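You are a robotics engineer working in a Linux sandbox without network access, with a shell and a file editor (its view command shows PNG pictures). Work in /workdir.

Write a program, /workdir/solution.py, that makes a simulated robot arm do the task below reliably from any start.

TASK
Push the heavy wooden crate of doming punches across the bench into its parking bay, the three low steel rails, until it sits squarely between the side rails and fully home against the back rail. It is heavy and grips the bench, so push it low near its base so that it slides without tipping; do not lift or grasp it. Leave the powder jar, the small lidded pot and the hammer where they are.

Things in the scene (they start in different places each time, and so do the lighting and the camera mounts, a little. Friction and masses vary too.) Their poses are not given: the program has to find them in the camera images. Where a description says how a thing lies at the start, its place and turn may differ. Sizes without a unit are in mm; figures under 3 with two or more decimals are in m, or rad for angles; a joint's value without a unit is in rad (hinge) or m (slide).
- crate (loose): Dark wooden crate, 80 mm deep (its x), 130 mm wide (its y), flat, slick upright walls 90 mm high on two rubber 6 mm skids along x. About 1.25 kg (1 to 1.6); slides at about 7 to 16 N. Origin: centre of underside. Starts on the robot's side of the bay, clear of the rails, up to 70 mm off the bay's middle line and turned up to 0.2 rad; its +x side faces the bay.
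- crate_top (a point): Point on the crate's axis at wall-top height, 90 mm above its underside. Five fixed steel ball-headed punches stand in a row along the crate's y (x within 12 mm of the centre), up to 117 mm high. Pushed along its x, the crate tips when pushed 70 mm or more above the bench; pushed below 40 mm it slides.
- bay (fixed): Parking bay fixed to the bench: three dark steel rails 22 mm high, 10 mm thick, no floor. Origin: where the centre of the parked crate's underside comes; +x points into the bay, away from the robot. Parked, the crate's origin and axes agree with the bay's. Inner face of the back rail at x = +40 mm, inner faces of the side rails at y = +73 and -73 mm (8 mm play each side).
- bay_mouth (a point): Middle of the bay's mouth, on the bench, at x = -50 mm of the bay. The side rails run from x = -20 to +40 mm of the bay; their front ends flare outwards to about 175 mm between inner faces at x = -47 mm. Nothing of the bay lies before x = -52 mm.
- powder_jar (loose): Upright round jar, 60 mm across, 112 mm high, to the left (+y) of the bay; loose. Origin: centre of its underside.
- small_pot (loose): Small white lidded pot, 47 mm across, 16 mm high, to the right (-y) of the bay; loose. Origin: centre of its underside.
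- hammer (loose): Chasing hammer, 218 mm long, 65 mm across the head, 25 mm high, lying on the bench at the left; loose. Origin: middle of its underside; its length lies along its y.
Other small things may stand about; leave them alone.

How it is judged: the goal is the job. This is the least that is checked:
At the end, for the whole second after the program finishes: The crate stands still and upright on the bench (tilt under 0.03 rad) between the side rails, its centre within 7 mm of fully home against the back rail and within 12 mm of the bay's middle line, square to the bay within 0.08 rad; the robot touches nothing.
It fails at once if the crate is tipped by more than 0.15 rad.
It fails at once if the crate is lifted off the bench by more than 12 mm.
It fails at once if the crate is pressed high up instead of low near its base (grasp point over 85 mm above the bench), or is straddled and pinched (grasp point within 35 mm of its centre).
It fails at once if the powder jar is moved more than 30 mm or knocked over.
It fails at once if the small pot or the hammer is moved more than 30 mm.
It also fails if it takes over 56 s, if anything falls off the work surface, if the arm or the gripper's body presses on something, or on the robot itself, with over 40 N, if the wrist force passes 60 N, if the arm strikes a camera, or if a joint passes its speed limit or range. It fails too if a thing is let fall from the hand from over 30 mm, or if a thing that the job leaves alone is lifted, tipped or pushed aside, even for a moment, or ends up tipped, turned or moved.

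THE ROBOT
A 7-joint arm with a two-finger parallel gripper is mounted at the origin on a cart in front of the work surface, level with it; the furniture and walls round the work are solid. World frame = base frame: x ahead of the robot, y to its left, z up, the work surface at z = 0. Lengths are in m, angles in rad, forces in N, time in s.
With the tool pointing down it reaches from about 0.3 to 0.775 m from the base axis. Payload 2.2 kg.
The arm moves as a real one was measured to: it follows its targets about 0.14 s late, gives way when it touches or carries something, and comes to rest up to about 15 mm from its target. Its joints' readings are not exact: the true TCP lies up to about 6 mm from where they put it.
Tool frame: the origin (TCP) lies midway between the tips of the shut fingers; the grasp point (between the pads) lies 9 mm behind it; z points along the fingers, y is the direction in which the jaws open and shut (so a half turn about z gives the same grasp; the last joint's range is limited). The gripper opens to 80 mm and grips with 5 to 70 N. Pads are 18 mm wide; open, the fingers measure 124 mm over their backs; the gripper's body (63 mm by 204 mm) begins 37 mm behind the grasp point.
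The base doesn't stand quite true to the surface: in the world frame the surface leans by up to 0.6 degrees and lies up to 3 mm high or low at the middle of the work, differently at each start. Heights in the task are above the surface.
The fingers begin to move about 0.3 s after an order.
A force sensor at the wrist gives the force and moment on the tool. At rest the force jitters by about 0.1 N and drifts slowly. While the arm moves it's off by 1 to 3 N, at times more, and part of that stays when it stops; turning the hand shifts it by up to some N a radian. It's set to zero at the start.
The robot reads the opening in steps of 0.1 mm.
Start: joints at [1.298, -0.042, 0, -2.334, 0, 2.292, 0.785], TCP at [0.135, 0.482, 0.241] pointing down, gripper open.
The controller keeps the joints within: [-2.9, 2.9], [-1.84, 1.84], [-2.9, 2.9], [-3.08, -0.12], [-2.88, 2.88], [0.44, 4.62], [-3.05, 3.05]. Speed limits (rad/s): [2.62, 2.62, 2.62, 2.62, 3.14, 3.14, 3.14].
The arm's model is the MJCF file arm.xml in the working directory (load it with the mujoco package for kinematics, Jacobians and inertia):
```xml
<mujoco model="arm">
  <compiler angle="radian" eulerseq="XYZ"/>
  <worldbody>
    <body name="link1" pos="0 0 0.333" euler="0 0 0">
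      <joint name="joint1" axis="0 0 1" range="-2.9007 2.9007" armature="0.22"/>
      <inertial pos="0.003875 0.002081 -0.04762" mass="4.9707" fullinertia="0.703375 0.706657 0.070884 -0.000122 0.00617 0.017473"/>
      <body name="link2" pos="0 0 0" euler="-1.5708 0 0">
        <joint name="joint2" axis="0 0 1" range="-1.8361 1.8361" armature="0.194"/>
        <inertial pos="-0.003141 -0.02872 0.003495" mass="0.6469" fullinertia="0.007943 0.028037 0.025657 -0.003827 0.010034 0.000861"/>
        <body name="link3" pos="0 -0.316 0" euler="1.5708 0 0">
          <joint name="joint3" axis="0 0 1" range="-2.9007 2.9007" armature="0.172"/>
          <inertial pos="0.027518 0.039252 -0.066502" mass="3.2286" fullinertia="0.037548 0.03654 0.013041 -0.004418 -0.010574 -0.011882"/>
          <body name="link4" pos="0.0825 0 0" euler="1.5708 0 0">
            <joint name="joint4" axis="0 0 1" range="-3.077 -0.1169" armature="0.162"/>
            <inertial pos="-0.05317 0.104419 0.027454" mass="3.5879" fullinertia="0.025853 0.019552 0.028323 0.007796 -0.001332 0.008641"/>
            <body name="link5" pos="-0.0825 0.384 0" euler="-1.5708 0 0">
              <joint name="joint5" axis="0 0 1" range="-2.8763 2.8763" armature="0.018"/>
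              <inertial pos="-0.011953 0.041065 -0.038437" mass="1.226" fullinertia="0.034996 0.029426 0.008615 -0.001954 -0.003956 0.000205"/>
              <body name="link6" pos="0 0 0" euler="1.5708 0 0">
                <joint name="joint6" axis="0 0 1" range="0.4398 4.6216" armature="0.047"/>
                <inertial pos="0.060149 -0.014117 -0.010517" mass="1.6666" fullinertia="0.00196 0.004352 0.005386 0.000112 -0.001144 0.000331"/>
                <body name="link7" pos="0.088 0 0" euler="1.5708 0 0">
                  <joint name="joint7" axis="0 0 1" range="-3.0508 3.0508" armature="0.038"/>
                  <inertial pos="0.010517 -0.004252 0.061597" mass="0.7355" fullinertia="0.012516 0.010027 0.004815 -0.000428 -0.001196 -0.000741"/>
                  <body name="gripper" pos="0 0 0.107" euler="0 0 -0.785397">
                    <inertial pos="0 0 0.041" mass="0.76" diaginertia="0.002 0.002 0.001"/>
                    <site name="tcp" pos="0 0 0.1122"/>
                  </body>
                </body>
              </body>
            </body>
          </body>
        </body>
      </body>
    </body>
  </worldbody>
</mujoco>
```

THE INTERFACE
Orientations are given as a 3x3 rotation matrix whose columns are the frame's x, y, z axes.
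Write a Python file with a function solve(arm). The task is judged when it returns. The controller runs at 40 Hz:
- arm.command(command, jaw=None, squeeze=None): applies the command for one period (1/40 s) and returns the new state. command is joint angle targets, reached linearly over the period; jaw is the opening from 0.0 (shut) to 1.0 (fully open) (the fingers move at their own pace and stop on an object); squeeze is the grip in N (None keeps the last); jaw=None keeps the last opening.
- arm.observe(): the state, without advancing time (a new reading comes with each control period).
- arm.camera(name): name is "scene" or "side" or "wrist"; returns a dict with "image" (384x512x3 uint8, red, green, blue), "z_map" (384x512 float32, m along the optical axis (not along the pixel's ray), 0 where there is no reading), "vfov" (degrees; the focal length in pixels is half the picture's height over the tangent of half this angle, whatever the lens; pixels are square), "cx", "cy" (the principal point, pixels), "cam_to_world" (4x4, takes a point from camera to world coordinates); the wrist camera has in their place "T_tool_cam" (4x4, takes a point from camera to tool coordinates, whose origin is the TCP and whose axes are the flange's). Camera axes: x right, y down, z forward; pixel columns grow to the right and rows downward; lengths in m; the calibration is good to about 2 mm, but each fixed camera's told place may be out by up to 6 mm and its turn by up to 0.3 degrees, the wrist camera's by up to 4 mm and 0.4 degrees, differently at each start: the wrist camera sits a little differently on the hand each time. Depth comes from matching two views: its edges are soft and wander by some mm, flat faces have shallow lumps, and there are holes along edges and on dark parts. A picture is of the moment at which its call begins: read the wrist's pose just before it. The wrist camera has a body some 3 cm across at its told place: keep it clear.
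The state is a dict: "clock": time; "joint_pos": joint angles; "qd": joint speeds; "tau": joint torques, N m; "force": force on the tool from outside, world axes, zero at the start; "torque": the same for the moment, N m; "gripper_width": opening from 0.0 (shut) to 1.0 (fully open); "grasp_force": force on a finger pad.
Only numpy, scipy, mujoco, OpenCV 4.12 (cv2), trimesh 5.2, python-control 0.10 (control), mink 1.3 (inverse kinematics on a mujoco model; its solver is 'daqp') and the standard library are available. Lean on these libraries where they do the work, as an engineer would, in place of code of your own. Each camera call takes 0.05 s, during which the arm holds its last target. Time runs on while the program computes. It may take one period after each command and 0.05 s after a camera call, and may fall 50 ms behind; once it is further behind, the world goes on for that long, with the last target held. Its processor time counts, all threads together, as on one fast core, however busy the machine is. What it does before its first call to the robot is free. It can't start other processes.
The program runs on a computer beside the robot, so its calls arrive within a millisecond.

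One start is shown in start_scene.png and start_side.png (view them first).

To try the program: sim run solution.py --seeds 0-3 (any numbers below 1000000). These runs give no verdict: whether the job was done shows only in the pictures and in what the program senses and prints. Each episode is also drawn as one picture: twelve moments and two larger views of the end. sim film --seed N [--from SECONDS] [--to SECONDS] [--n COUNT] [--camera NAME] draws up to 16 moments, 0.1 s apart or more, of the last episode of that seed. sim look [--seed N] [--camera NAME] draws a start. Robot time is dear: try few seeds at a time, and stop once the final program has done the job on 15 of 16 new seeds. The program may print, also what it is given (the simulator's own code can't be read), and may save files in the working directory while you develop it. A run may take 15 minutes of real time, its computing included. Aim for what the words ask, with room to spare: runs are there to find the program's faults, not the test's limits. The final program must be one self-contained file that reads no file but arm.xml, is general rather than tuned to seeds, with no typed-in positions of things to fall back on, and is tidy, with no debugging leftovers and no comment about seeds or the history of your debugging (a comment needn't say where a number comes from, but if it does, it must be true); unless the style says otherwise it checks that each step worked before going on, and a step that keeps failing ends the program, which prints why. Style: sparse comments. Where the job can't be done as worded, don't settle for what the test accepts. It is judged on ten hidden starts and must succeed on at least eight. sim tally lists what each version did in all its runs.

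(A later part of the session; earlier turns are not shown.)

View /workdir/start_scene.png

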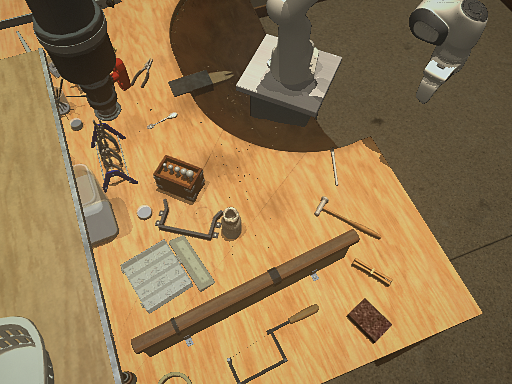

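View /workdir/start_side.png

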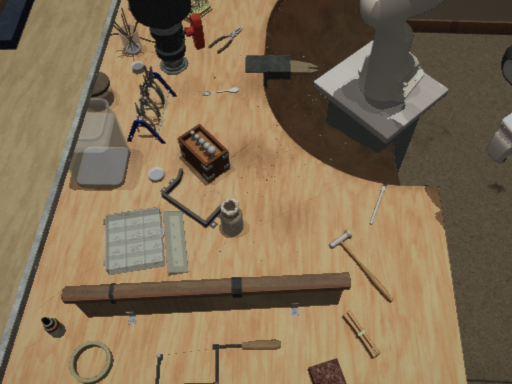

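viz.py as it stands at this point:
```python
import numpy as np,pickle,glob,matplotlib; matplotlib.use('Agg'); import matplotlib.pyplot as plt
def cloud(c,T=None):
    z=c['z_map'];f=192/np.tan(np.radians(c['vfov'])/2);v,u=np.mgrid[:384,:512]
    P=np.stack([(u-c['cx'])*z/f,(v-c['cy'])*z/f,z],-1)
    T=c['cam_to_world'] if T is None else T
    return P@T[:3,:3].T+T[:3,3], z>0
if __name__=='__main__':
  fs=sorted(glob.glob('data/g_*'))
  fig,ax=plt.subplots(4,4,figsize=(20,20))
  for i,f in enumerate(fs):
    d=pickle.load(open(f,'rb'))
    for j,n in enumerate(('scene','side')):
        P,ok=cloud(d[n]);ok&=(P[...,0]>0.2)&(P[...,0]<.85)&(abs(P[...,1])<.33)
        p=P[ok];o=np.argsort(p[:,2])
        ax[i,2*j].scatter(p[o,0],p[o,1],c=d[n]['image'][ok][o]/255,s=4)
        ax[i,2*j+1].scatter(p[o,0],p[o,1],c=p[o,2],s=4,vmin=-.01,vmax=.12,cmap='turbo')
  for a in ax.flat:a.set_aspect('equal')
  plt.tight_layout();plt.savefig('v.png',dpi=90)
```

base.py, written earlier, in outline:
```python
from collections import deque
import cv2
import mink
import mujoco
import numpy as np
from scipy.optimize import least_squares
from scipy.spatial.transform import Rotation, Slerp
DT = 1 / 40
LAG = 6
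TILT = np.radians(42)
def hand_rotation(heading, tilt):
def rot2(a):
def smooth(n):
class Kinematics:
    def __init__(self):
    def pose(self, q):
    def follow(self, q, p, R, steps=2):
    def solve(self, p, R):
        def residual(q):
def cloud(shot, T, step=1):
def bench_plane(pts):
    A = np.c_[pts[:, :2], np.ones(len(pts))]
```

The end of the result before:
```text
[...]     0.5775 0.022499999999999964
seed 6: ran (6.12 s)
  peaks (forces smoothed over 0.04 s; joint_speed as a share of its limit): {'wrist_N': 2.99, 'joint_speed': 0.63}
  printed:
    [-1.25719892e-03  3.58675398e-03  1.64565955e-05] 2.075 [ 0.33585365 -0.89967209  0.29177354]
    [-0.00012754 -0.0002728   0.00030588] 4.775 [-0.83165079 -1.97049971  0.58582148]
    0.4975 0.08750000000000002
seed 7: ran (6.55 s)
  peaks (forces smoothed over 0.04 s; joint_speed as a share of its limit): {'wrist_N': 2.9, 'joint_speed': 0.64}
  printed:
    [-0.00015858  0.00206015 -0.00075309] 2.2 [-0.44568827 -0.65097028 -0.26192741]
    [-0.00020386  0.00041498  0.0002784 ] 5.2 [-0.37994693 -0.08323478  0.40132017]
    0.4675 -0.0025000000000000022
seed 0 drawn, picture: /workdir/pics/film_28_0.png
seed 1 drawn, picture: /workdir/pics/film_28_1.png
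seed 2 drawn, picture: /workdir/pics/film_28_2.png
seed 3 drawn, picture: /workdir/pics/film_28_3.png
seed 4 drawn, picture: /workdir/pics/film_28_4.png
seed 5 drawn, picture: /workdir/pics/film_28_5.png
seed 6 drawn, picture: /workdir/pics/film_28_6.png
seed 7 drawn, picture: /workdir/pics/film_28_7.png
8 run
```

```bash
cd /workdir; cat > viz5.py <<'E'
from viz import *
fs=sorted(glob.glob('data/p_*'))
fig,ax=plt.subplots(4,4,figsize=(22,16.5))
for i,f in enumerate(fs[::2]):
    d=pickle.load(open(f,'rb'))
    for j,s in enumerate(d['views']):
        P,ok=cloud(s,s['T']);h=P[...,2].copy();h[~ok]=np.nan
        ax[i,2*j].imshow(s['image']);ax[i,2*j+1].imshow(h,vmin=-.01,vmax=.12,cmap='turbo')
for a in ax.flat:a.axis('off')
plt.tight_layout();plt.savefig('v.png',dpi=90)
L=d['log'];fig,ax=plt.subplots(3,1,figsize=(14,10))
ax[0].plot(L[6:,0],L[:-6,1:8]-L[6:,8:15]);ax[1].plot(L[:,0],L[:,15:22]);ax[2].plot(L[:,0],L[:,22:25]);plt.savefig('v2.png')
E
python viz5.py
```

View /workdir/v.png

View /workdir/v2.png

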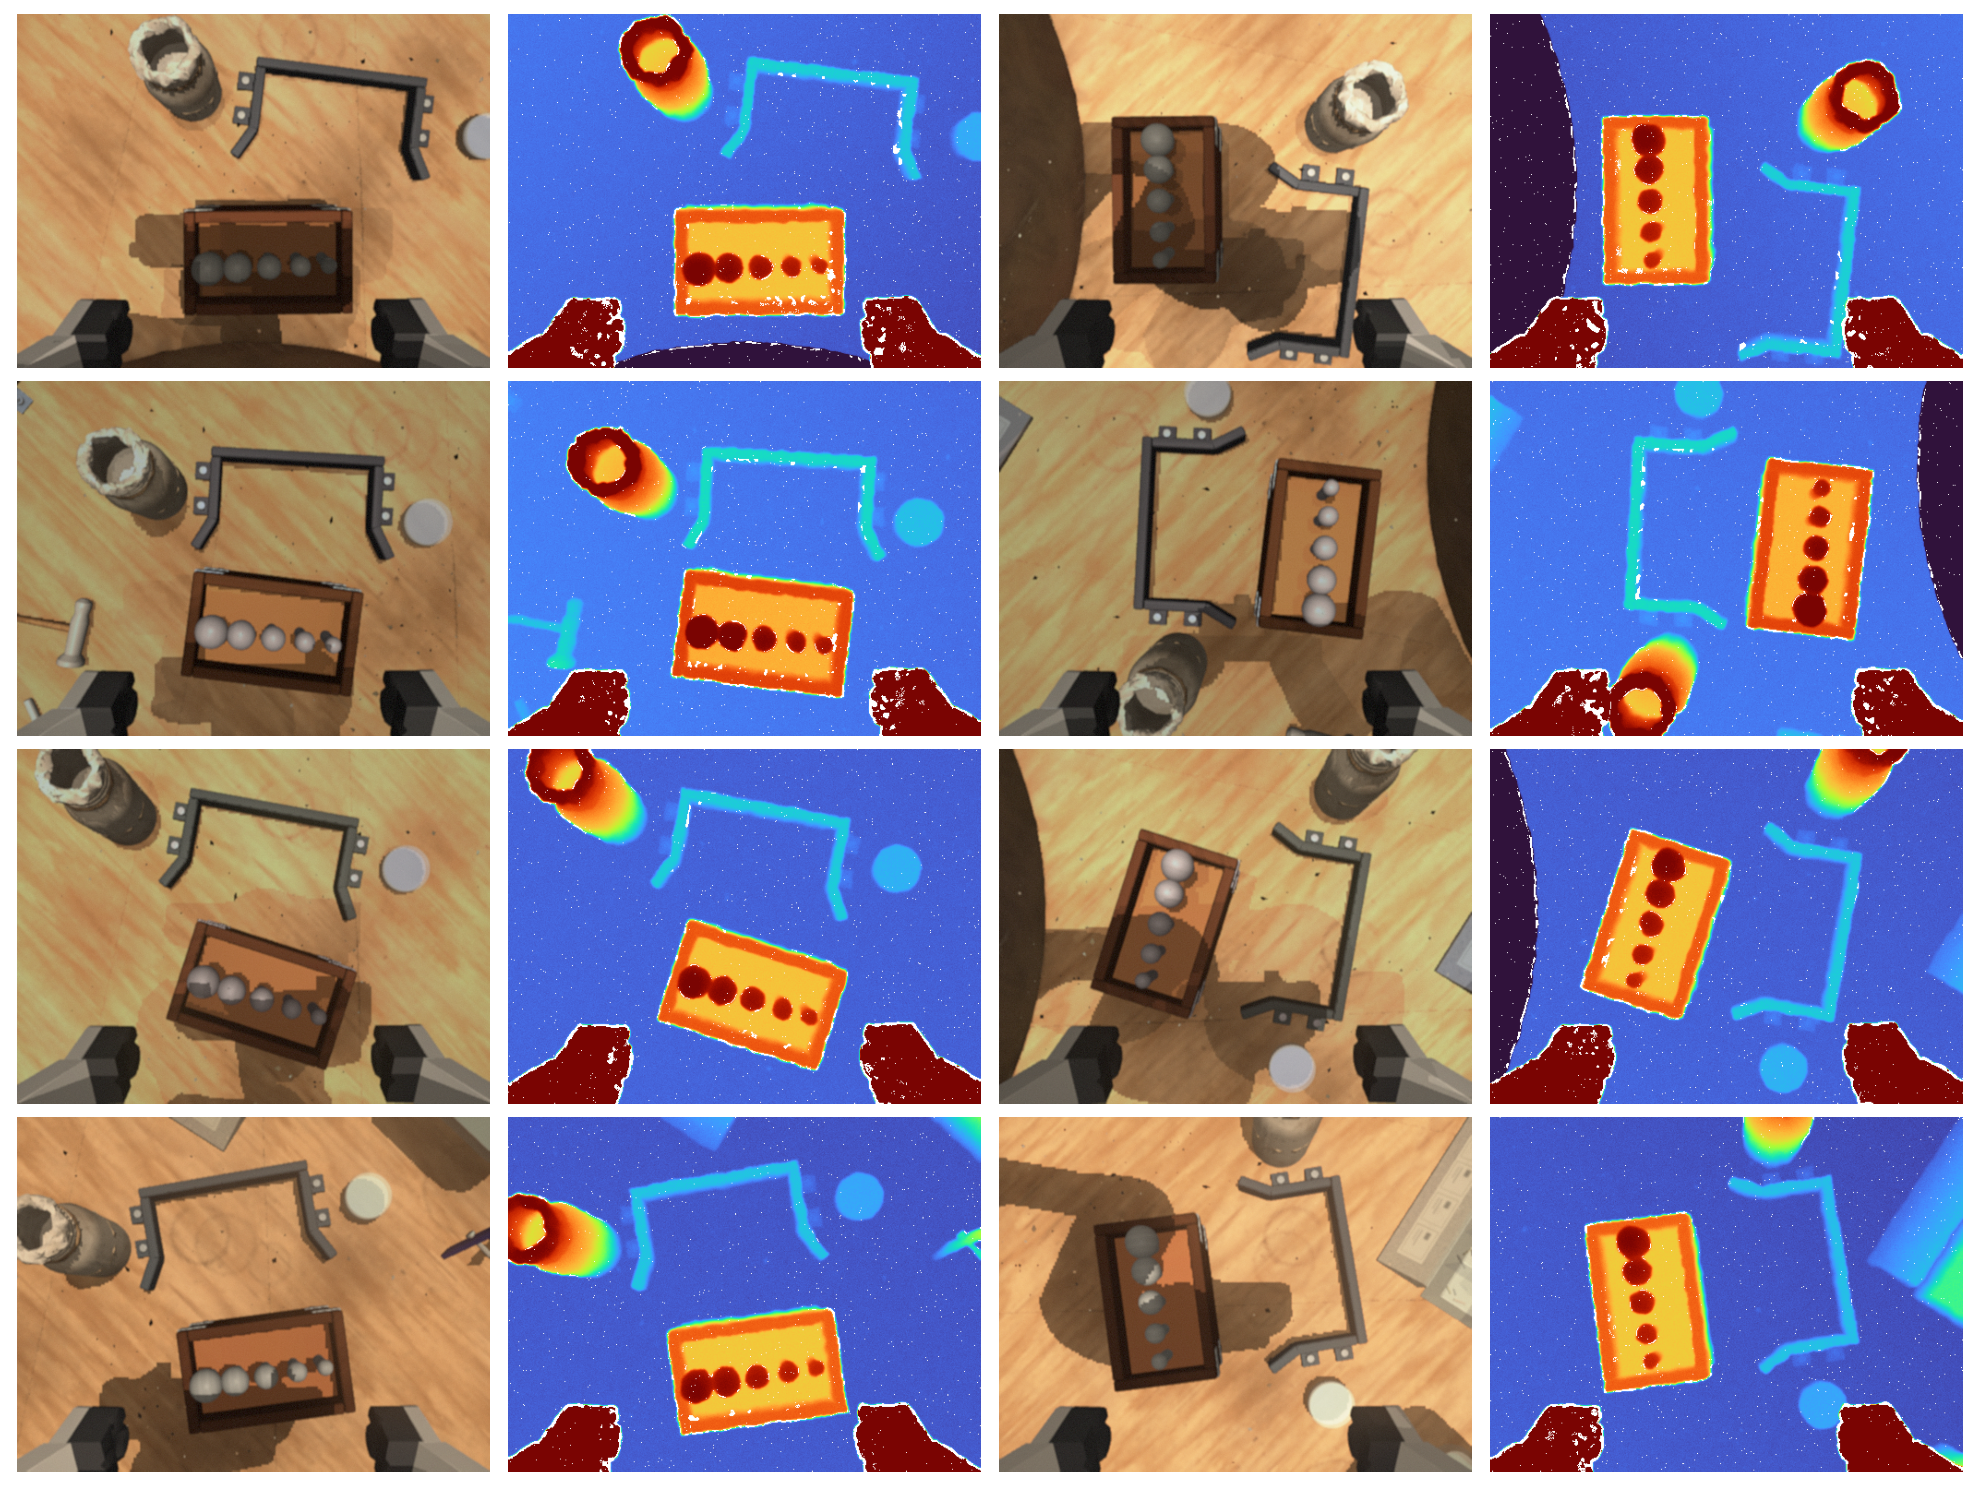

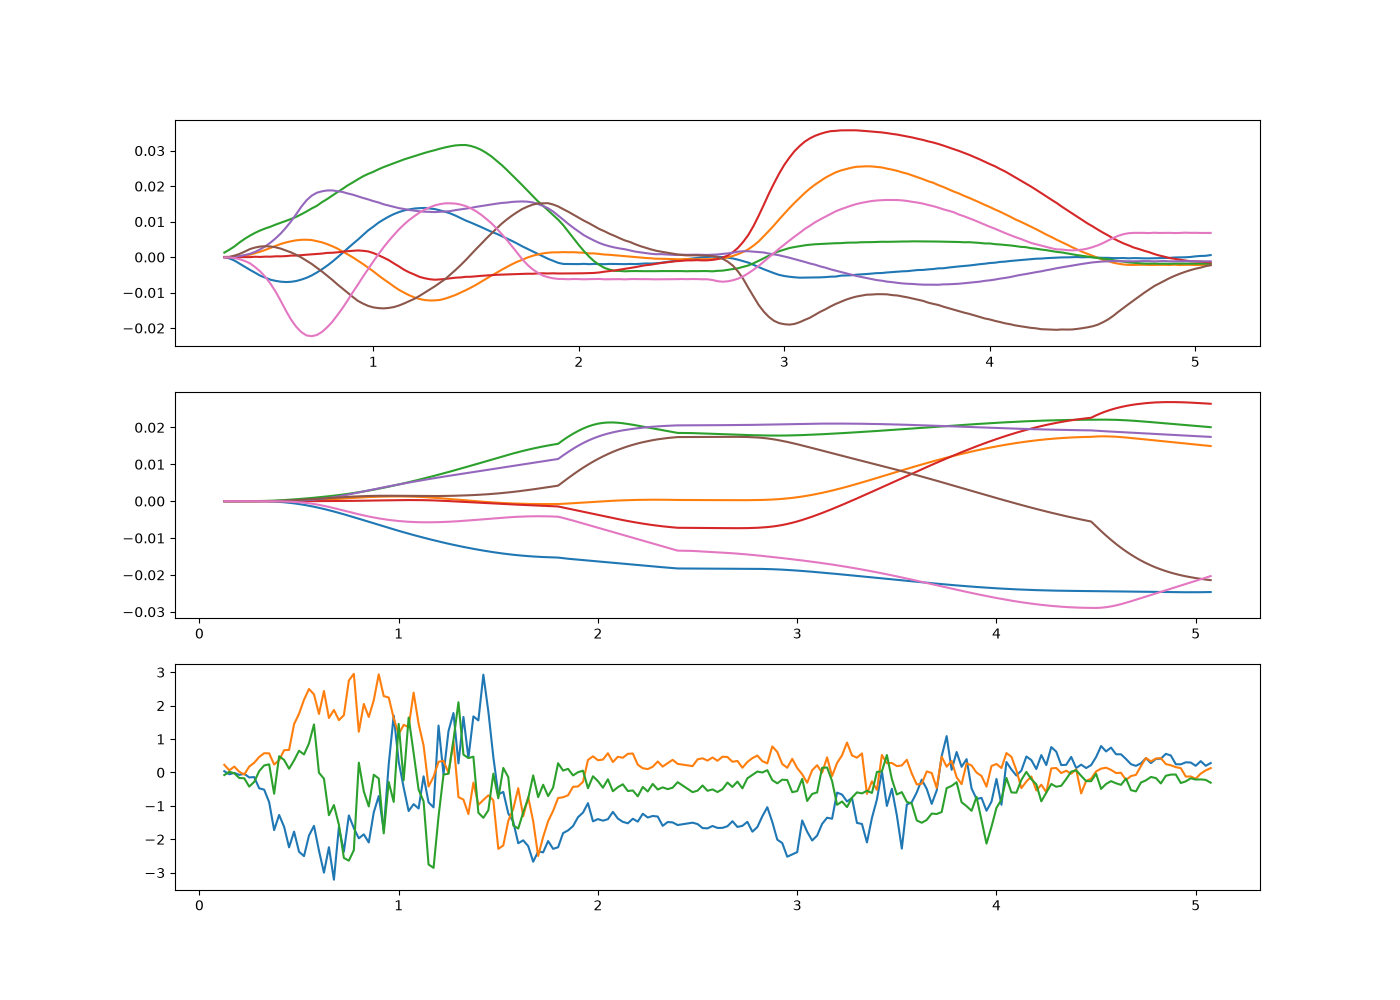

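```bash
cd /workdir; cat > t2.py <<'E'
from base import *
import pickle,glob,time
import matplotlib; matplotlib.use('Agg'); import matplotlib.pyplot as plt
np.set_printoptions(precision=4,suppress=True,linewidth=150)
fs=sorted(glob.glob('data/p_*'));D=[pickle.load(open(f,'rb')) for f in fs]
fig,ax=plt.subplots(2,4,figsize=(20,10))
for j in range(7):
    X=[];Y=[]
    for d in D:
        L=d['log'];c=L[:,1+j]+L[:,15+j];q=L[:,8+j];v=np.gradient(q)/DT;a=np.gradient(v)/DT
        ax.flat[j].plot(v,c-q-.14*v,'.',ms=3)
        k=abs(v)>.01;X.append(np.c_[np.sign(v),v,a,np.ones(len(v))][k]);Y.append((c-q)[k])
    X=np.vstack(X);Y=np.hstack(Y);w=np.linalg.lstsq(X,Y,rcond=None)[0];print(j,w,np.std(Y-X@w));ax.flat[j].set_xlim(-.5,.5);ax.flat[j].grid()
plt.tight_layout();plt.savefig('v2.png',dpi=70)
RIM=np.array([[-36,-61],[36,-61],[36,61],[-36,61],[-36,-61]])*1e-3
RAILS=np.array([[-47,93],[-20,78],[45,78],[45,-78],[-20,-78],[-47,-93]])*1e-3
def dist(p,line):
    a,d=line[:-1],np.diff(line,axis=0);r=p[:,None]-a
    t=np.clip((r*d).sum(-1)/(d*d).sum(-1),0,1)
    return np.linalg.norm(r-t[...,None]*d,axis=-1).min(1)
def loc(p,pose): return (p-pose[:2])@rot2(pose[2])
def fit(p,line,g):
    for band in (.02,.008):
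        n=p[dist(loc(p,g),line)<band]
        g=least_squares(lambda x:dist(loc(n,x),line),g,loss='soft_l1',f_scale=.005,x_scale=[1,1,15],ftol=1e-4).x
    return g
def search(p,line,c,yaws):
    cell=.004;n=120;lo=c-n*cell/2
    ij=((p-lo)//cell).astype(int);ij=ij[np.all((ij>=0)&(ij<n),1)];im=np.zeros((n,n),np.float32);im[tuple(ij.T)]=1
    g=(np.stack(np.mgrid[-30:31,-30:31],-1)*cell).reshape(-1,2);best=(-1,)
    for a in yaws:
        d=dist(g@rot2(a),line).reshape(61,61);i=d<.005;o=(d>.009)&(d<.015)
        sc=cv2.filter2D(im,-1,np.float32(i/i.sum()-o/o.sum()));k=np.unravel_index(sc.argmax(),sc.shape)
        best=max(best,(sc[k],*(lo+(np.array(k)+.5)*cell),a))
    return best[0],np.array(best[1:])
fig,ax=plt.subplots(1,2,figsize=(18,12))
for d in D:
  for s in d['views']:
    t=time.process_time()
    p=cloud(s,s['T'],2);pl=bench_plane(p);h=p[:,2]-p[:,:2]@pl[:2]-pl[2]
    rim=p[abs(h-.09)<.005,:2];rail=p[abs(h-.022)<.005,:2]
    s1,c=search(rim,RIM,s['T'][:2,3],np.arange(-.6,.61,.08));c=fit(rim,RIM,c)
    s2,b=search(rail,RAILS,s['T'][:2,3],np.arange(-.6,.61,.08));b=fit(rail,RAILS,b)
    jar=loc(p[(h>.035)&(h<.13),:2],b);jar=jar[(jar[:,1]>.085)&(abs(jar[:,0])<.07)]
    print(np.array([s1,s2]),c,b,loc(c[:2],b),round(c[2]-b[2],3),pl[:2],round(pl@[*c[:2],1],4),np.percentile(jar,1,axis=0),round(time.process_time()-t,2))
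    ax[0].plot(*loc(rim,c).T,'.',ms=1);ax[1].plot(*loc(rail,b).T,'.',ms=1);ax[1].plot(*jar.T,'k.',ms=1)
ax[0].plot(*RIM.T,'k');ax[1].plot(*RAILS.T,'k');ax[0].axis([-.06,.06,-.08,.08]);ax[1].axis([-.09,.07,-.12,.2])
for a in ax:a.set_aspect('equal');a.grid()
plt.tight_layout();plt.savefig('v.png',dpi=80)
E
python t2.py
```

View /workdir/v.png

View /workdir/v2.png

```text
0 [ 0.0221  0.1283  0.0095 -0.0029] 0.0034260358867298835
1 [ 0.0243  0.2052  0.0244 -0.0154] 0.009582990675693208
2 [0.0056 0.237  0.0186 0.0126] 0.012246698046850468
3 [ 0.0229  0.1886  0.0087 -0.0051] 0.0074553587551197
4 [0.0223 0.1068 0.0068 0.0002] 0.0024976763349360154
5 [ 0.0168  0.122   0.0048 -0.0049] 0.003873698465040797
6 [0.0226 0.1392 0.0067 0.0064] 0.013341492895442985
[0.8882 0.9775] [ 0.4702 -0.0094  0.0091] [ 0.5922 -0.0753 -0.1154] [-0.1288  0.0514] 0.125 [0.007 0.01 ] 0.0047 [-0.0159  0.1134] 0.11
[0.8993 0.8874] [ 0.4702 -0.0118  0.0087] [ 0.5923 -0.0782 -0.1169] [-0.129   0.0517] 0.126 [0.0103 0.0031] 0.0041 [-0.0159  0.1127] 0.11
[0.8557 0.9476] [ 0.4962  0.0365 -0.1113] [0.6309 0.0493 0.0264] [-0.135  -0.0093] -0.138 [0.0142 0.0102] 0.0028 [-0.0181  0.1054] 0.11
[0.9173 0.9382] [ 0.4963  0.0373 -0.1118] [0.6317 0.0502 0.0207] [-0.1356 -0.0101] -0.133 [0.021  0.0066] 0.0017 [-0.0193  0.1047] 0.1
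[0.9047 0.9387] [ 0.4972  0.0803 -0.1276] [ 0.6041  0.0559 -0.0608] [-0.1082  0.0179] -0.067 [-0.0032  0.0086] 0.0089 [-0.0196  0.1055] 0.1
[0.9103 0.9556] [ 0.497   0.0829 -0.1241] [ 0.6046  0.0588 -0.0581] [-0.1088  0.0178] -0.066 [0.0029 0.0064] 0.008 [-0.0208  0.1053] 0.11
[0.9122 0.8874] [ 0.5005 -0.0829 -0.3571] [ 0.6137 -0.1352 -0.1795] [-0.1207  0.0313] -0.178 [0.0084 0.0073] -0.0009 [-0.036   0.1182] 0.11
[0.8872 0.9495] [ 0.5039 -0.0849 -0.3596] [ 0.6173 -0.1373 -0.1774] [-0.1208  0.0315] -0.182 [0.0074 0.0052] -0.0014 [-0.0372  0.1175] 0.1
[0.8915 0.9358] [ 0.5122 -0.0084 -0.3057] [ 0.6327 -0.0123 -0.1755] [-0.1193 -0.0171] -0.13 [-0.0014  0.0023] 0.0048 [-0.0122  0.1151] 0.11
[0.9007 0.945 ] [ 0.5109 -0.0078 -0.3073] [ 0.6313 -0.0125 -0.1765] [-0.1193 -0.0165] -0.131 [-0.0029 -0.0051] 0.0043 [-0.0137  0.1152] 0.1
[0.8858 0.9541] [ 0.514   0.0914 -0.1086] [ 0.6142  0.0136 -0.1982] [-0.1136  0.0565] 0.09 [0.0045 0.0158] 0.0061 [-0.026   0.1232] 0.1
[0.9264 0.9185] [ 0.5154  0.0951 -0.1107] [ 0.6163  0.0167 -0.2002] [-0.1145  0.0568] 0.09 [0.0132 0.0091] 0.0053 [-0.0264  0.1233] 0.1
[0.9362 0.8821] [ 0.5613 -0.0956  0.1372] [ 0.6864 -0.0633  0.1703] [-0.1288 -0.0107] -0.033 [-0.0036  0.0022] 0.0031 [-0.0258  0.1039] 0.11
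[0.8599 0.9079] [ 0.5604 -0.1004  0.1337] [ 0.685  -0.0687  0.1706] [-0.1282 -0.0101] -0.037 [-0.0061 -0.0043] 0.0026 [-0.0258  0.1045] 0.11
[0.9037 0.8904] [ 0.5784  0.018  -0.2837] [ 0.716   0.0214 -0.0994] [-0.1366 -0.017 ] -0.184 [0.0065 0.0123] 0.0005 [-0.0457  0.1251] 0.1
[0.9406 0.8884] [ 0.5738  0.0169 -0.2795] [ 0.7115  0.02   -0.0991] [-0.1366 -0.0168] -0.18 [0.0093 0.0094] -0.0 [-0.0454  0.125 ] 0.1
```

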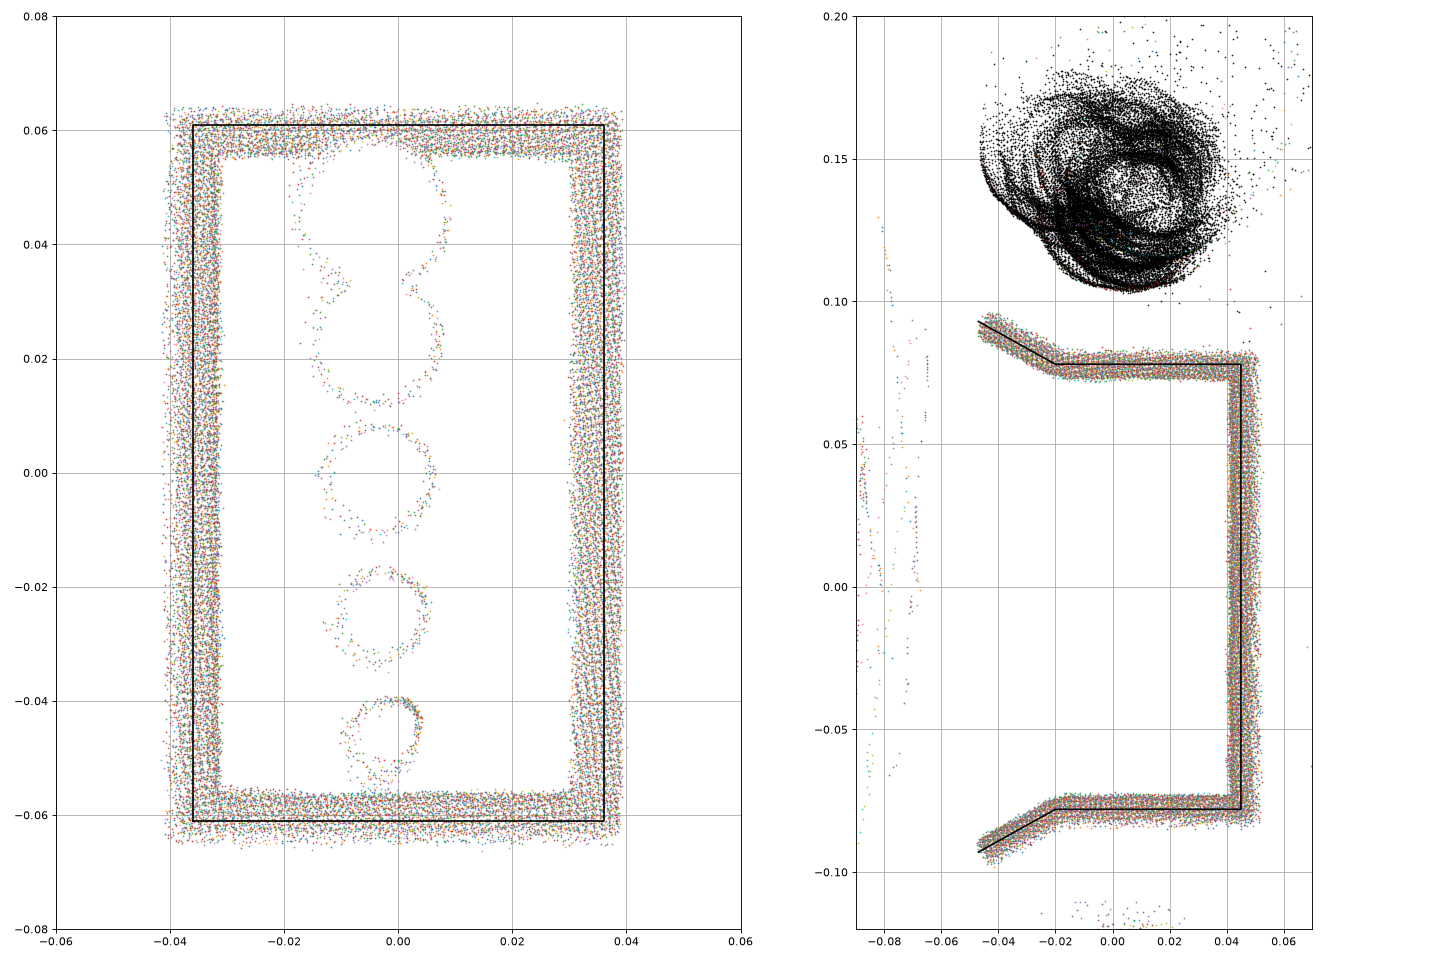

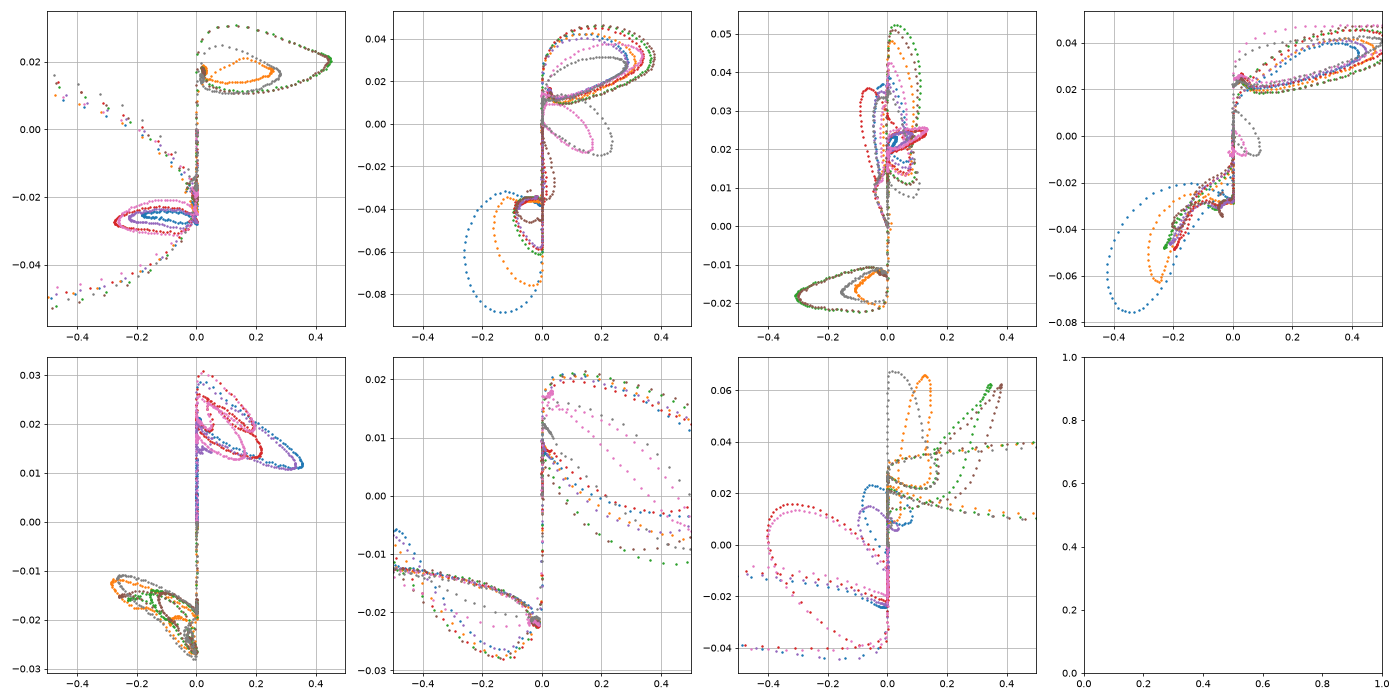

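```bash
cd /workdir; cat > solution.py <<'E'
"""Push the crate of punches into its bay.

The hand is open and tilted, so its fingertips meet the crate low down while its body stays clear.
A crate off the middle line is first nudged sideways with one finger; both fingers then push it home.
Planar poses are (x, y, yaw). Sides: +1 is the crate's left, -1 its right, 0 its rear.
"""
from dataclasses import dataclass
from itertools import product

import cv2
import mink
import mujoco
import numpy as np
from scipy.optimize import least_squares
from scipy.spatial.transform import Rotation

DT = 1 / 40
LAST_START = 44.0

CRATE_HALF = np.array([0.040, 0.065])
RIM_HEIGHT, RAIL_HEIGHT = 0.090, 0.022
RIM = np.array([[-36, -61], [36, -61], [36, 61], [-36, 61], [-36, -61]]) * 1e-3
RAILS = np.array([[-47, 93], [-20, 78], [45, 78], [45, -78], [-20, -78], [-47, -93]]) * 1e-3
OUTSIDE_BAY = -0.080
LINED_UP = 0.010
PARKED = np.array([0.004, 0.009, 0.04])

PAD_HALF = 0.009
FINGER_OFFSET = 0.047
# Boxes (centre, half size) in the tool frame: fingers, body, wrist.
HAND_BOXES = np.array([[[0, 0, -0.023], [0.011, 0.062, 0.023]],
                       [[0, 0, -0.079], [0.032, 0.102, 0.033]],
                       [[0, 0, -0.195], [0.050, 0.050, 0.085]]])

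LOOK_TILT, LOOK_HEIGHT = np.radians(22), 0.36
PUSH_TILT, PUSH_HEIGHT = np.radians(42), 0.021
HOVER_HEIGHT = 0.16
STANDOFF = 0.016
MAX_NUDGE = 0.045
WANTED_CLEARANCE, LEAST_CLEARANCE = 0.012, 0.003
PUSH_SPEED, SEAT_SPEED = 0.032, 0.008
TOUCH_FORCE, JAM_FORCE, SEAT_FORCE = 10.0, 30.0, 8.0


class Failure(Exception):
    pass


def rot2(angle):
    return np.array([[np.cos(angle), -np.sin(angle)], [np.sin(angle), np.cos(angle)]])


def to_local(points, pose):
    return (points - pose[:2]) @ rot2(pose[2])


def to_world(points, pose):
    return points @ rot2(pose[2]).T + pose[:2]


def hand_rotation(heading, tilt):
    return Rotation.from_euler("ZYX", [heading, -tilt, np.pi]).as_matrix()


def ease(seconds):
    s = np.linspace(0, 1, round(seconds / DT) + 1)[1:]
    return s**3 * (10 - 15 * s + 6 * s**2)


class Kinematics:
    REST = np.array([0, 0.3, 0, -2.2, 0, 2.8, 0.785])
    REST_WEIGHT = 0.02 * np.array([0.3, 0.3, 1, 0.3, 1, 0.3, 0.3])

    def __init__(self):
        self.model = mujoco.MjModel.from_xml_path("arm.xml")
        self.model.jnt_range += [0.1, -0.1]
        self.config = mink.Configuration(self.model)
        self.task = mink.FrameTask("tcp", "site", 1.0, 0.3)
        self.limits = [mink.ConfigurationLimit(self.model)]

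    def pose(self, q):
        self.config.update(q)
        return self.config.get_transform_frame_to_world("tcp", "site").as_matrix()

    def follow(self, q, position, rotation, steps=2):
        """Joint angles for a pose, close to q."""
        self.config.update(q)
        self.task.set_target(mink.SE3.from_rotation_and_translation(mink.SO3.from_matrix(rotation), position))
        for _ in range(steps):
            dq = mink.solve_ik(self.config, [self.task], 1.0, "daqp", damping=1e-4, limits=self.limits)
            self.config.integrate_inplace(dq, 1.0)
        if np.linalg.norm(self.task.compute_error(self.config)) > 0.005:
            raise Failure(f"cannot reach {position.round(3)}")
        return self.config.q.copy()

    def solve(self, position, rotation):
        """Joint angles for a pose, in a comfortable posture away from the joint limits."""
        def residual(q):
            T = self.pose(q)
            turn = Rotation.from_matrix(T[:3, :3] @ rotation.T).as_rotvec()
            return np.r_[T[:3, 3] - position, 0.3 * turn, self.REST_WEIGHT * (q - self.REST)]

        bounds = self.model.jnt_range.T + [[0.1], [-0.1]]
        q = least_squares(residual, self.REST, bounds=bounds, ftol=1e-4).x
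        return self.follow(q, position, rotation, steps=6)


class Robot:
    """Joint servo that makes up for the arm's lag, friction and give."""
    LAG, FRICTION = 0.14, 0.018
    KP, KI, KD = 0.8, 5.0, 0.05
    PEAK_SPEED = 1.6

    def __init__(self, arm, kin):
        self.arm, self.kin = arm, kin
        self.state = arm.observe()
        self.q = np.array(self.state["joint_pos"])
        self.trim = np.zeros(7)

    def tcp(self):
        return self.kin.pose(self.state["joint_pos"])

    def step(self, q):
        error = self.q - self.state["joint_pos"]
        speed = (q - self.q) / DT
        self.trim = np.clip(self.trim + self.KI * DT * error, -0.15, 0.15)
        feedforward = self.LAG * speed + self.FRICTION * np.tanh(speed / 0.01)
        feedback = self.KP * error + self.KD * (speed - self.state["qd"]) + self.trim
        self.q = q
        self.state = self.arm.command(np.clip(q + feedforward + feedback, *self.kin.model.jnt_range.T), jaw=1.0)

    def step_to(self, position, rotation):
        self.step(self.kin.follow(self.q, position, rotation))

    def hold(self, seconds):
        for _ in range(round(seconds / DT)):
            self.step(self.q)

    def move_joints(self, goal):
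        start = self.q
        for s in ease(max(1.0, 1.875 * np.abs(goal - start).max() / self.PEAK_SPEED)):
            self.step(start + s * (goal - start))


def cloud(shot, cam_to_world):
    depth = shot["z_map"]
    focal = depth.shape[0] / 2 / np.tan(np.radians(shot["vfov"]) / 2)
    v, u = 2 * np.array(np.nonzero(depth[::2, ::2]))
    rays = np.c_[(u - shot["cx"]) / focal, (v - shot["cy"]) / focal, np.ones(len(u))]
    return (rays * depth[v, u, None]) @ cam_to_world[:3, :3].T + cam_to_world[:3, 3]


def fit_bench(points):
    """The bench plane (a, b, c), with z = a x + b y + c, and the points' heights above it."""
    basis = np.c_[points[:, :2], np.ones(len(points))]
    low = np.flatnonzero(np.abs(points[:, 2]) < 0.03)[::5]
    if len(low) < 200:
        raise Failure("the bench is not in view")
    plane = np.array([0, 0, np.median(points[low, 2])])
    for band in (0.010, 0.006, 0.004, 0.003):
        near = low[np.abs(points[low, 2] - basis[low] @ plane) < band]
        plane = np.linalg.lstsq(basis[near], points[near, 2], rcond=None)[0]
    return plane, points[:, 2] - basis @ plane


def line_distance(points, line):
    edges = np.diff(line, axis=0)
    offsets = points[:, None] - line[:-1]
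    along = np.clip((offsets * edges).sum(-1) / (edges**2).sum(-1), 0, 1)
    return np.linalg.norm(offsets - along[..., None] * edges, axis=-1).min(1)


def crate_distance(points):
    return (np.abs(points) - CRATE_HALF).max(-1)


def match_shape(points, distance, margin, cell, name):
    """Rough pose of the shape distance(xy) < 0 that is best filled by points and has an empty border."""
    if len(points) < 50:
        raise Failure(f"the {name} is not in view")
    corner = points.min(0) - 0.05
    cells = ((points - corner) // cell).astype(int)
    image = np.zeros(cells.max(0) + 15, np.float32)
    image[tuple(cells.T)] = 1
    n = int(0.13 / cell)
    grid = np.stack(np.mgrid[-n:n + 1, -n:n + 1], -1) * cell
    matches = []
    for yaw in np.linspace(-0.7, 0.7, 19):
        d = distance(grid.reshape(-1, 2) @ rot2(yaw)).reshape(grid.shape[:2])
        inside, border = d < 0, (d > cell) & (d < margin)
        kernel = np.float32(inside / inside.sum() - border / border.sum())
        score = cv2.filter2D(image, -1, kernel, borderType=cv2.BORDER_CONSTANT)
        peak = np.unravel_index(score.argmax(), score.shape)
        matches.append((score[peak], *(corner + (np.array(peak) + 0.5) * cell), yaw))
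    score, *pose = max(matches)
    if score < 0.45:
        raise Failure(f"cannot recognise the {name} (match {score:.2f})")
    return np.array(pose)


def fit_outline(points, line, name):
    pose = match_shape(points, lambda xy: line_distance(xy, line) - 0.005, 0.010, 0.004, name)
    for band in (0.015, 0.008):
        near = points[line_distance(to_local(points, pose), line) < band]
        pose = least_squares(lambda p: line_distance(to_local(near, p), line), pose,
                             loss="soft_l1", f_scale=0.005, x_scale=[1, 1, 15], ftol=1e-4).x
    return pose


def survey(arm):
    """The crate's rough pose, and points on the tall things round it, from the fixed cameras."""
    tops, tall = [], []
    for shot in [arm.camera(name) for name in ("scene", "side")]:
        points = cloud(shot, shot["cam_to_world"])
        points = points[(points[:, 0] > 0.3) & (np.hypot(points[:, 0], points[:, 1]) < 0.9)]
        _, height = fit_bench(points)
        tops.append(points[(height > 0.07) & (height < 0.125), :2])
        tall.append(points[height > 0.14])
    return match_shape(np.vstack(tops), crate_distance, 0.03, 0.008, "crate"), np.vstack(tall)


@dataclass
class View:
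    side: int
    crate: np.ndarray
    bay: np.ndarray
    bench: np.ndarray
    obstacles: np.ndarray

    @property
    def offset(self):
        """The crate's pose in the bay's frame."""
        return np.r_[to_local(self.crate[:2], self.bay), self.crate[2] - self.bay[2]]


@dataclass
class Stroke:
    """A straight, level push of the TCP from start to end."""
    start: np.ndarray
    end: np.ndarray
    heading: float
    tilt: float
    height: float
    bench: np.ndarray

    @property
    def length(self):
        return np.linalg.norm(self.end - self.start)

    @property
    def direction(self):
        return np.r_[rot2(self.heading)[:, 0], 0]

    def pose(self, travel, lift=0.0):
        """The hand straightens as it lifts (0 to 1), which keeps the wrist away from the furniture."""
        xy = self.start + (self.end - self.start) * travel / self.length
        z = self.bench @ np.r_[xy, 1] + self.height + lift * (HOVER_HEIGHT - self.height)
        return np.r_[xy, z], hand_rotation(self.heading, self.tilt + lift * (LOOK_TILT - self.tilt))

    def clearance(self, points):
        poses = [self.pose(t) for t in np.linspace(0, self.length, 5)]
        poses += [self.pose(0, lift) for lift in (0.3, 0.6, 1.0)]
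        points = points[np.linalg.norm(points - poses[2][0], axis=1) < 0.4]
        gaps = np.ones(len(points))
        for position, rotation in poses:
            local = (points - position) @ rotation
            for centre, half in HAND_BOXES:
                gaps = np.minimum(gaps, np.linalg.norm(np.maximum(np.abs(local - centre) - half, 0), axis=1))
        strays = 5
        return np.sort(np.r_[gaps, np.ones(strays + 1)])[strays]


def nudge_strokes(view):
    """Sideways pushes with the finger nearer the bay, so the hand's body stays back from the jar."""
    side, (_, y, yaw) = view.side, view.offset
    distance = abs(y) / np.ceil(abs(y) / MAX_NUDGE)
    options = product((0, 0.1, 0.2), (0, 0.007), (PUSH_TILT, np.radians(36)), (PUSH_HEIGHT, 0.031))
    for extra_slant, setback, tilt, height in options:
        slant = min(np.clip(side * yaw, 0.08, 0.2) + extra_slant, side * yaw + 0.28)
        frame = np.r_[view.crate[:2], view.bay[2] + side * slant]
        skew = side * yaw - slant
        # Aiming off centre, in proportion to the skew, turns the crate square to the finger.
        across = 0.025 * skew - setback - FINGER_OFFSET
        face = CRATE_HALF[1] + PAD_HALF * np.cos(tilt)
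        start = np.array([across, side * (face + STANDOFF + 0.025 * abs(skew))])
        end = np.array([across, side * (face - distance / np.cos(slant))])
        yield Stroke(to_world(start, frame), to_world(end, frame), frame[2] - side * np.pi / 2,
                     tilt, height, view.bench)


def home_strokes(view):
    """Two-finger pushes on the rear face, ending where the crate should meet the back rail."""
    rear = to_world(np.array([[-1, 1], [-1, -1]]) * CRATE_HALF, view.offset)
    for tilt, height in product((PUSH_TILT, np.radians(36)), (PUSH_HEIGHT, 0.031)):
        tip = PAD_HALF * np.cos(tilt)
        start = np.array([rear[:, 0].min() - tip - STANDOFF, rear[:, 1].mean()])
        end = np.array([-CRATE_HALF[0] - tip, 0])
        yield Stroke(to_world(start, view.bay), to_world(end, view.bay), view.bay[2], tilt, height, view.bench)


def clearest(strokes, obstacles):
    """The first stroke with ample room, or else the one with the most."""
    tried = []
    for stroke in strokes:
        tried.append((stroke.clearance(obstacles), stroke))
        if tried[-1][0] >= WANTED_CLEARANCE:
            break
    room, stroke = max(tried, key=lambda item: item[0])
    if room < LEAST_CLEARANCE:
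        raise Failure("no room for the hand beside the crate")
    return stroke


class Job:
    def __init__(self, arm):
        self.kin = Kinematics()
        self.arm = arm
        self.robot = Robot(arm, self.kin)
        self.tool_cam = arm.camera("wrist")["T_tool_cam"]
        crate, self.tall = survey(arm)
        self.look_centre = to_world(np.array([0.06, 0]), crate)
        self.bays = {}

    def look(self, side):
        """Look down from the side to be pushed, so that camera and fingers share the arm's errors."""
        rotation = hand_rotation(-side * np.pi / 2, LOOK_TILT)
        position = np.r_[self.look_centre, LOOK_HEIGHT] - rotation @ self.tool_cam[:3, 3]
        self.robot.move_joints(self.kin.solve(position, rotation))
        for tries_left in (2, 1, 0):
            self.robot.hold(0.35)
            try:
                return self.measure(side)
            except Failure:
                if not tries_left:
                    raise

    def measure(self, side):
        tcp = self.robot.tcp()
        points = cloud(self.arm.camera("wrist"), tcp @ self.tool_cam)
        bench, height = fit_bench(points)
        xy = points[:, :2]
        crate = fit_outline(xy[np.abs(height - RIM_HEIGHT) < 0.005], RIM, "crate")
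        # A crate inside the bay hides the rails, so the earlier measurement is kept.
        if side not in self.bays or to_local(crate[:2], self.bays[side])[0] < OUTSIDE_BAY:
            self.bays[side] = fit_outline(xy[np.abs(height - RAIL_HEIGHT) < 0.005], RAILS, "bay")
        raised = points[(height > 0.008) & (height < 0.14)]
        others = raised[crate_distance(to_local(raised[:, :2], crate)) > 0.03]
        view = View(side, crate, self.bays[side], bench, np.vstack([others, self.tall]))
        x, y, yaw = view.offset
        print(f"{self.robot.state['clock']:.1f} s: crate at x {x * 1e3:.1f} mm, y {y * 1e3:.1f} mm, "
              f"yaw {yaw:.3f} rad in the bay's frame")
        return view

    def lower(self, stroke):
        robot = self.robot
        path = [self.kin.solve(*stroke.pose(0))]
        for lift in ease(1.5):
            path.append(self.kin.follow(path[-1], *stroke.pose(0, lift)))
        robot.move_joints(path[-1])
        zero = np.array(robot.state["force"])
        for i in reversed(range(len(path))):
            robot.step(path[i])
            if np.linalg.norm(robot.state["force"] - zero) > TOUCH_FORCE:
                robot.move_joints(path[-1])
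                return False
        robot.hold(0.3)
        return True

    def slide(self, stroke, seat):
        """Push to the stroke's end, or with seat until the back rail resists. Returns the travel."""
        robot = self.robot
        zero = np.array(robot.state["force"])
        goal = stroke.length + (0.012 if seat else 0)
        slow_from = stroke.length - (0.010 if seat else 0.003)
        travel, speed, limit, drags = 0.0, 0.0, JAM_FORCE, []
        while travel < goal:
            wanted = PUSH_SPEED if travel < slow_from - 0.003 else SEAT_SPEED
            speed += np.clip(wanted - speed, -0.12 * DT, 0.12 * DT)
            travel = min(travel + speed * DT, goal)
            robot.step_to(*stroke.pose(travel))
            force = robot.state["force"] - zero
            if travel < slow_from:
                drags.append(np.linalg.norm(force))
            elif seat and stroke.length > 0.06:
                limit = min(JAM_FORCE, np.median(drags[-20:]) + SEAT_FORCE)
            if np.linalg.norm(force) > limit:
                break
        else:
            robot.hold(0.2)
        print(f"pushed to {(travel - stroke.length) * 1e3:+.1f} mm of the stroke's end, "
              f"last force {np.linalg.norm(force):.1f} N")
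        return travel

    def withdraw(self, stroke, travel):
        back = max(travel - 0.025, 0)
        for s in np.linspace(0, 1, 25)[1:]:
            self.robot.step_to(*stroke.pose(travel + (back - travel) * np.sin(s * np.pi / 2)))
        for lift in ease(1.1):
            self.robot.step_to(*stroke.pose(back, lift))

    def push(self, view):
        if self.robot.state["clock"] > LAST_START:
            raise Failure("no time left for another push")
        strokes = nudge_strokes(view) if view.side else home_strokes(view)
        stroke = clearest(strokes, view.obstacles)
        if self.lower(stroke):
            self.withdraw(stroke, self.slide(stroke, seat=not view.side))
        else:
            print("touched something on the way down; looking again")

    def run(self):
        view = self.look(0)
        self.look_centre = (view.crate[:2] + view.bay[:2]) / 2
        for _ in range(6):
            x, y, _ = view.offset
            side = int(np.sign(y)) if abs(y) > LINED_UP and x < OUTSIDE_BAY else 0
            if side != view.side:
                view = self.look(side)
            self.push(view)
            view = self.look(side)
            if np.all(np.abs(view.offset) < PARKED):
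                return
        raise Failure("the crate is still not home after repeated pushes")


def solve(arm):
    cv2.setNumThreads(1)
    try:
        Job(arm).run()
        print("the crate is parked")
    except Failure as reason:
        print(f"stopped: {reason}")
E
cat > t3.py <<'E'
from solution import *
import pickle,glob,time
np.set_printoptions(precision=4,suppress=True,linewidth=150)
class A:
    def __init__(s,d):s.d=d
    def camera(s,n):return s.d[n]
for f in sorted(glob.glob('data/g_*')):
    t=time.process_time();c,tall=survey(A(pickle.load(open(f,'rb'))));print(c,len(tall),round(time.process_time()-t,2))
for f in sorted(glob.glob('data/p_*')):
    d=pickle.load(open(f,'rb'));c,tall=survey(A(dict(zip(('scene','side'),d['fixed']))))
    s=d['views'][0];j=Job.__new__(Job);j.arm=A({'wrist':s});j.tall=tall;j.bays={};j.tool_cam=s['T_tool_cam']
    class R: state={'clock':0};tcp=staticmethod(lambda:s['tcp'])
    j.robot=R;t=time.process_time();v=j.measure(0);t=time.process_time()-t
    a=next(home_strokes(v)).clearance(v.obstacles);v.side=int(np.sign(v.offset[1]));t1=time.process_time()
    print('  ',round(t,2),round(a,3),np.array([k.clearance(v.obstacles) for k in nudge_strokes(v)][:9]),(time.process_time()-t1)/24)
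E
python t3.py
```

```text
[ 0.4934  0.0399 -0.0778] 5018 0.03
[ 0.5619 -0.0933  0.    ] 5062 0.03
[ 0.5094  0.0981 -0.0778] 5856 0.03
[ 0.5014 -0.075  -0.3889] 5287 0.03
[ 0.4997  0.0886 -0.0778] 4997 0.03
[ 0.5731  0.0151 -0.1556] 5078 0.03
[ 0.5107 -0.0081 -0.3111] 4953 0.03
[ 0.4667 -0.0012  0.    ] 5471 0.03
[ 0.5916 -0.0672  0.    ] 5186 0.03
[ 0.5526  0.0396 -0.3889] 5154 0.03
[ 0.5513 -0.0102  0.    ] 4872 0.03
[ 0.48    0.0959 -0.3111] 5296 0.03
[ 0.5919 -0.0354  0.2333] 5025 0.03
[ 0.5817  0.1062 -0.3111] 5326 0.03
[ 0.5401  0.0234 -0.1556] 5453 0.03
[ 0.5824 -0.0646  0.    ] 5346 0.03
[ 0.472  -0.0304  0.    ] 5341 0.03
[ 0.4681  0.1502 -0.0778] 5348 0.03
[ 0.5685  0.0924 -0.1556] 5184 0.03
0.0 s: crate at x -128.8 mm, y 51.4 mm, yaw 0.125 rad in the bay's frame
   0.13 0.0 [0.     0.0016 0.0029 0.0095 0.     0.0015 0.0029 0.0095 0.    ] 0.003681053583333325
0.0 s: crate at x -135.0 mm, y -9.3 mm, yaw -0.138 rad in the bay's frame
   0.12 0.006 [0.     0.     0.     0.0039 0.     0.     0.     0.0038 0.    ] 0.004063523874999993
0.0 s: crate at x -108.2 mm, y 17.9 mm, yaw -0.067 rad in the bay's frame
   0.13 0.002 [0.     0.     0.     0.0024 0.     0.     0.     0.0024 0.    ] 0.004542843291666672
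0.0 s: crate at x -120.7 mm, y 31.3 mm, yaw -0.178 rad in the bay's frame
   0.11 0.0 [0. 0. 0. 0. 0. 0. 0. 0. 0.] 0.0032058082916666675
0.0 s: crate at x -119.3 mm, y -17.1 mm, yaw -0.130 rad in the bay's frame
   0.11 0.012 [0.     0.0064 0.002  0.0079 0.     0.0065 0.002  0.0079 0.    ] 0.0035028482083333348
0.0 s: crate at x -113.6 mm, y 56.5 mm, yaw 0.090 rad in the bay's frame
   0.11 0.002 [0.     0.0045 0.0007 0.0066 0.     0.0045 0.0007 0.0066 0.    ] 0.0037901627083333223
0.0 s: crate at x -128.8 mm, y -10.7 mm, yaw -0.033 rad in the bay's frame
   0.11 0.002 [0.     0.0001 0.     0.0022 0.     0.     0.     0.0015 0.    ] 0.004883686458333332
0.0 s: crate at x -136.6 mm, y -17.0 mm, yaw -0.184 rad in the bay's frame
   0.12 0.009 [0.     0.     0.     0.0019 0.     0.     0.     0.0019 0.    ] 0.003825692291666664
```

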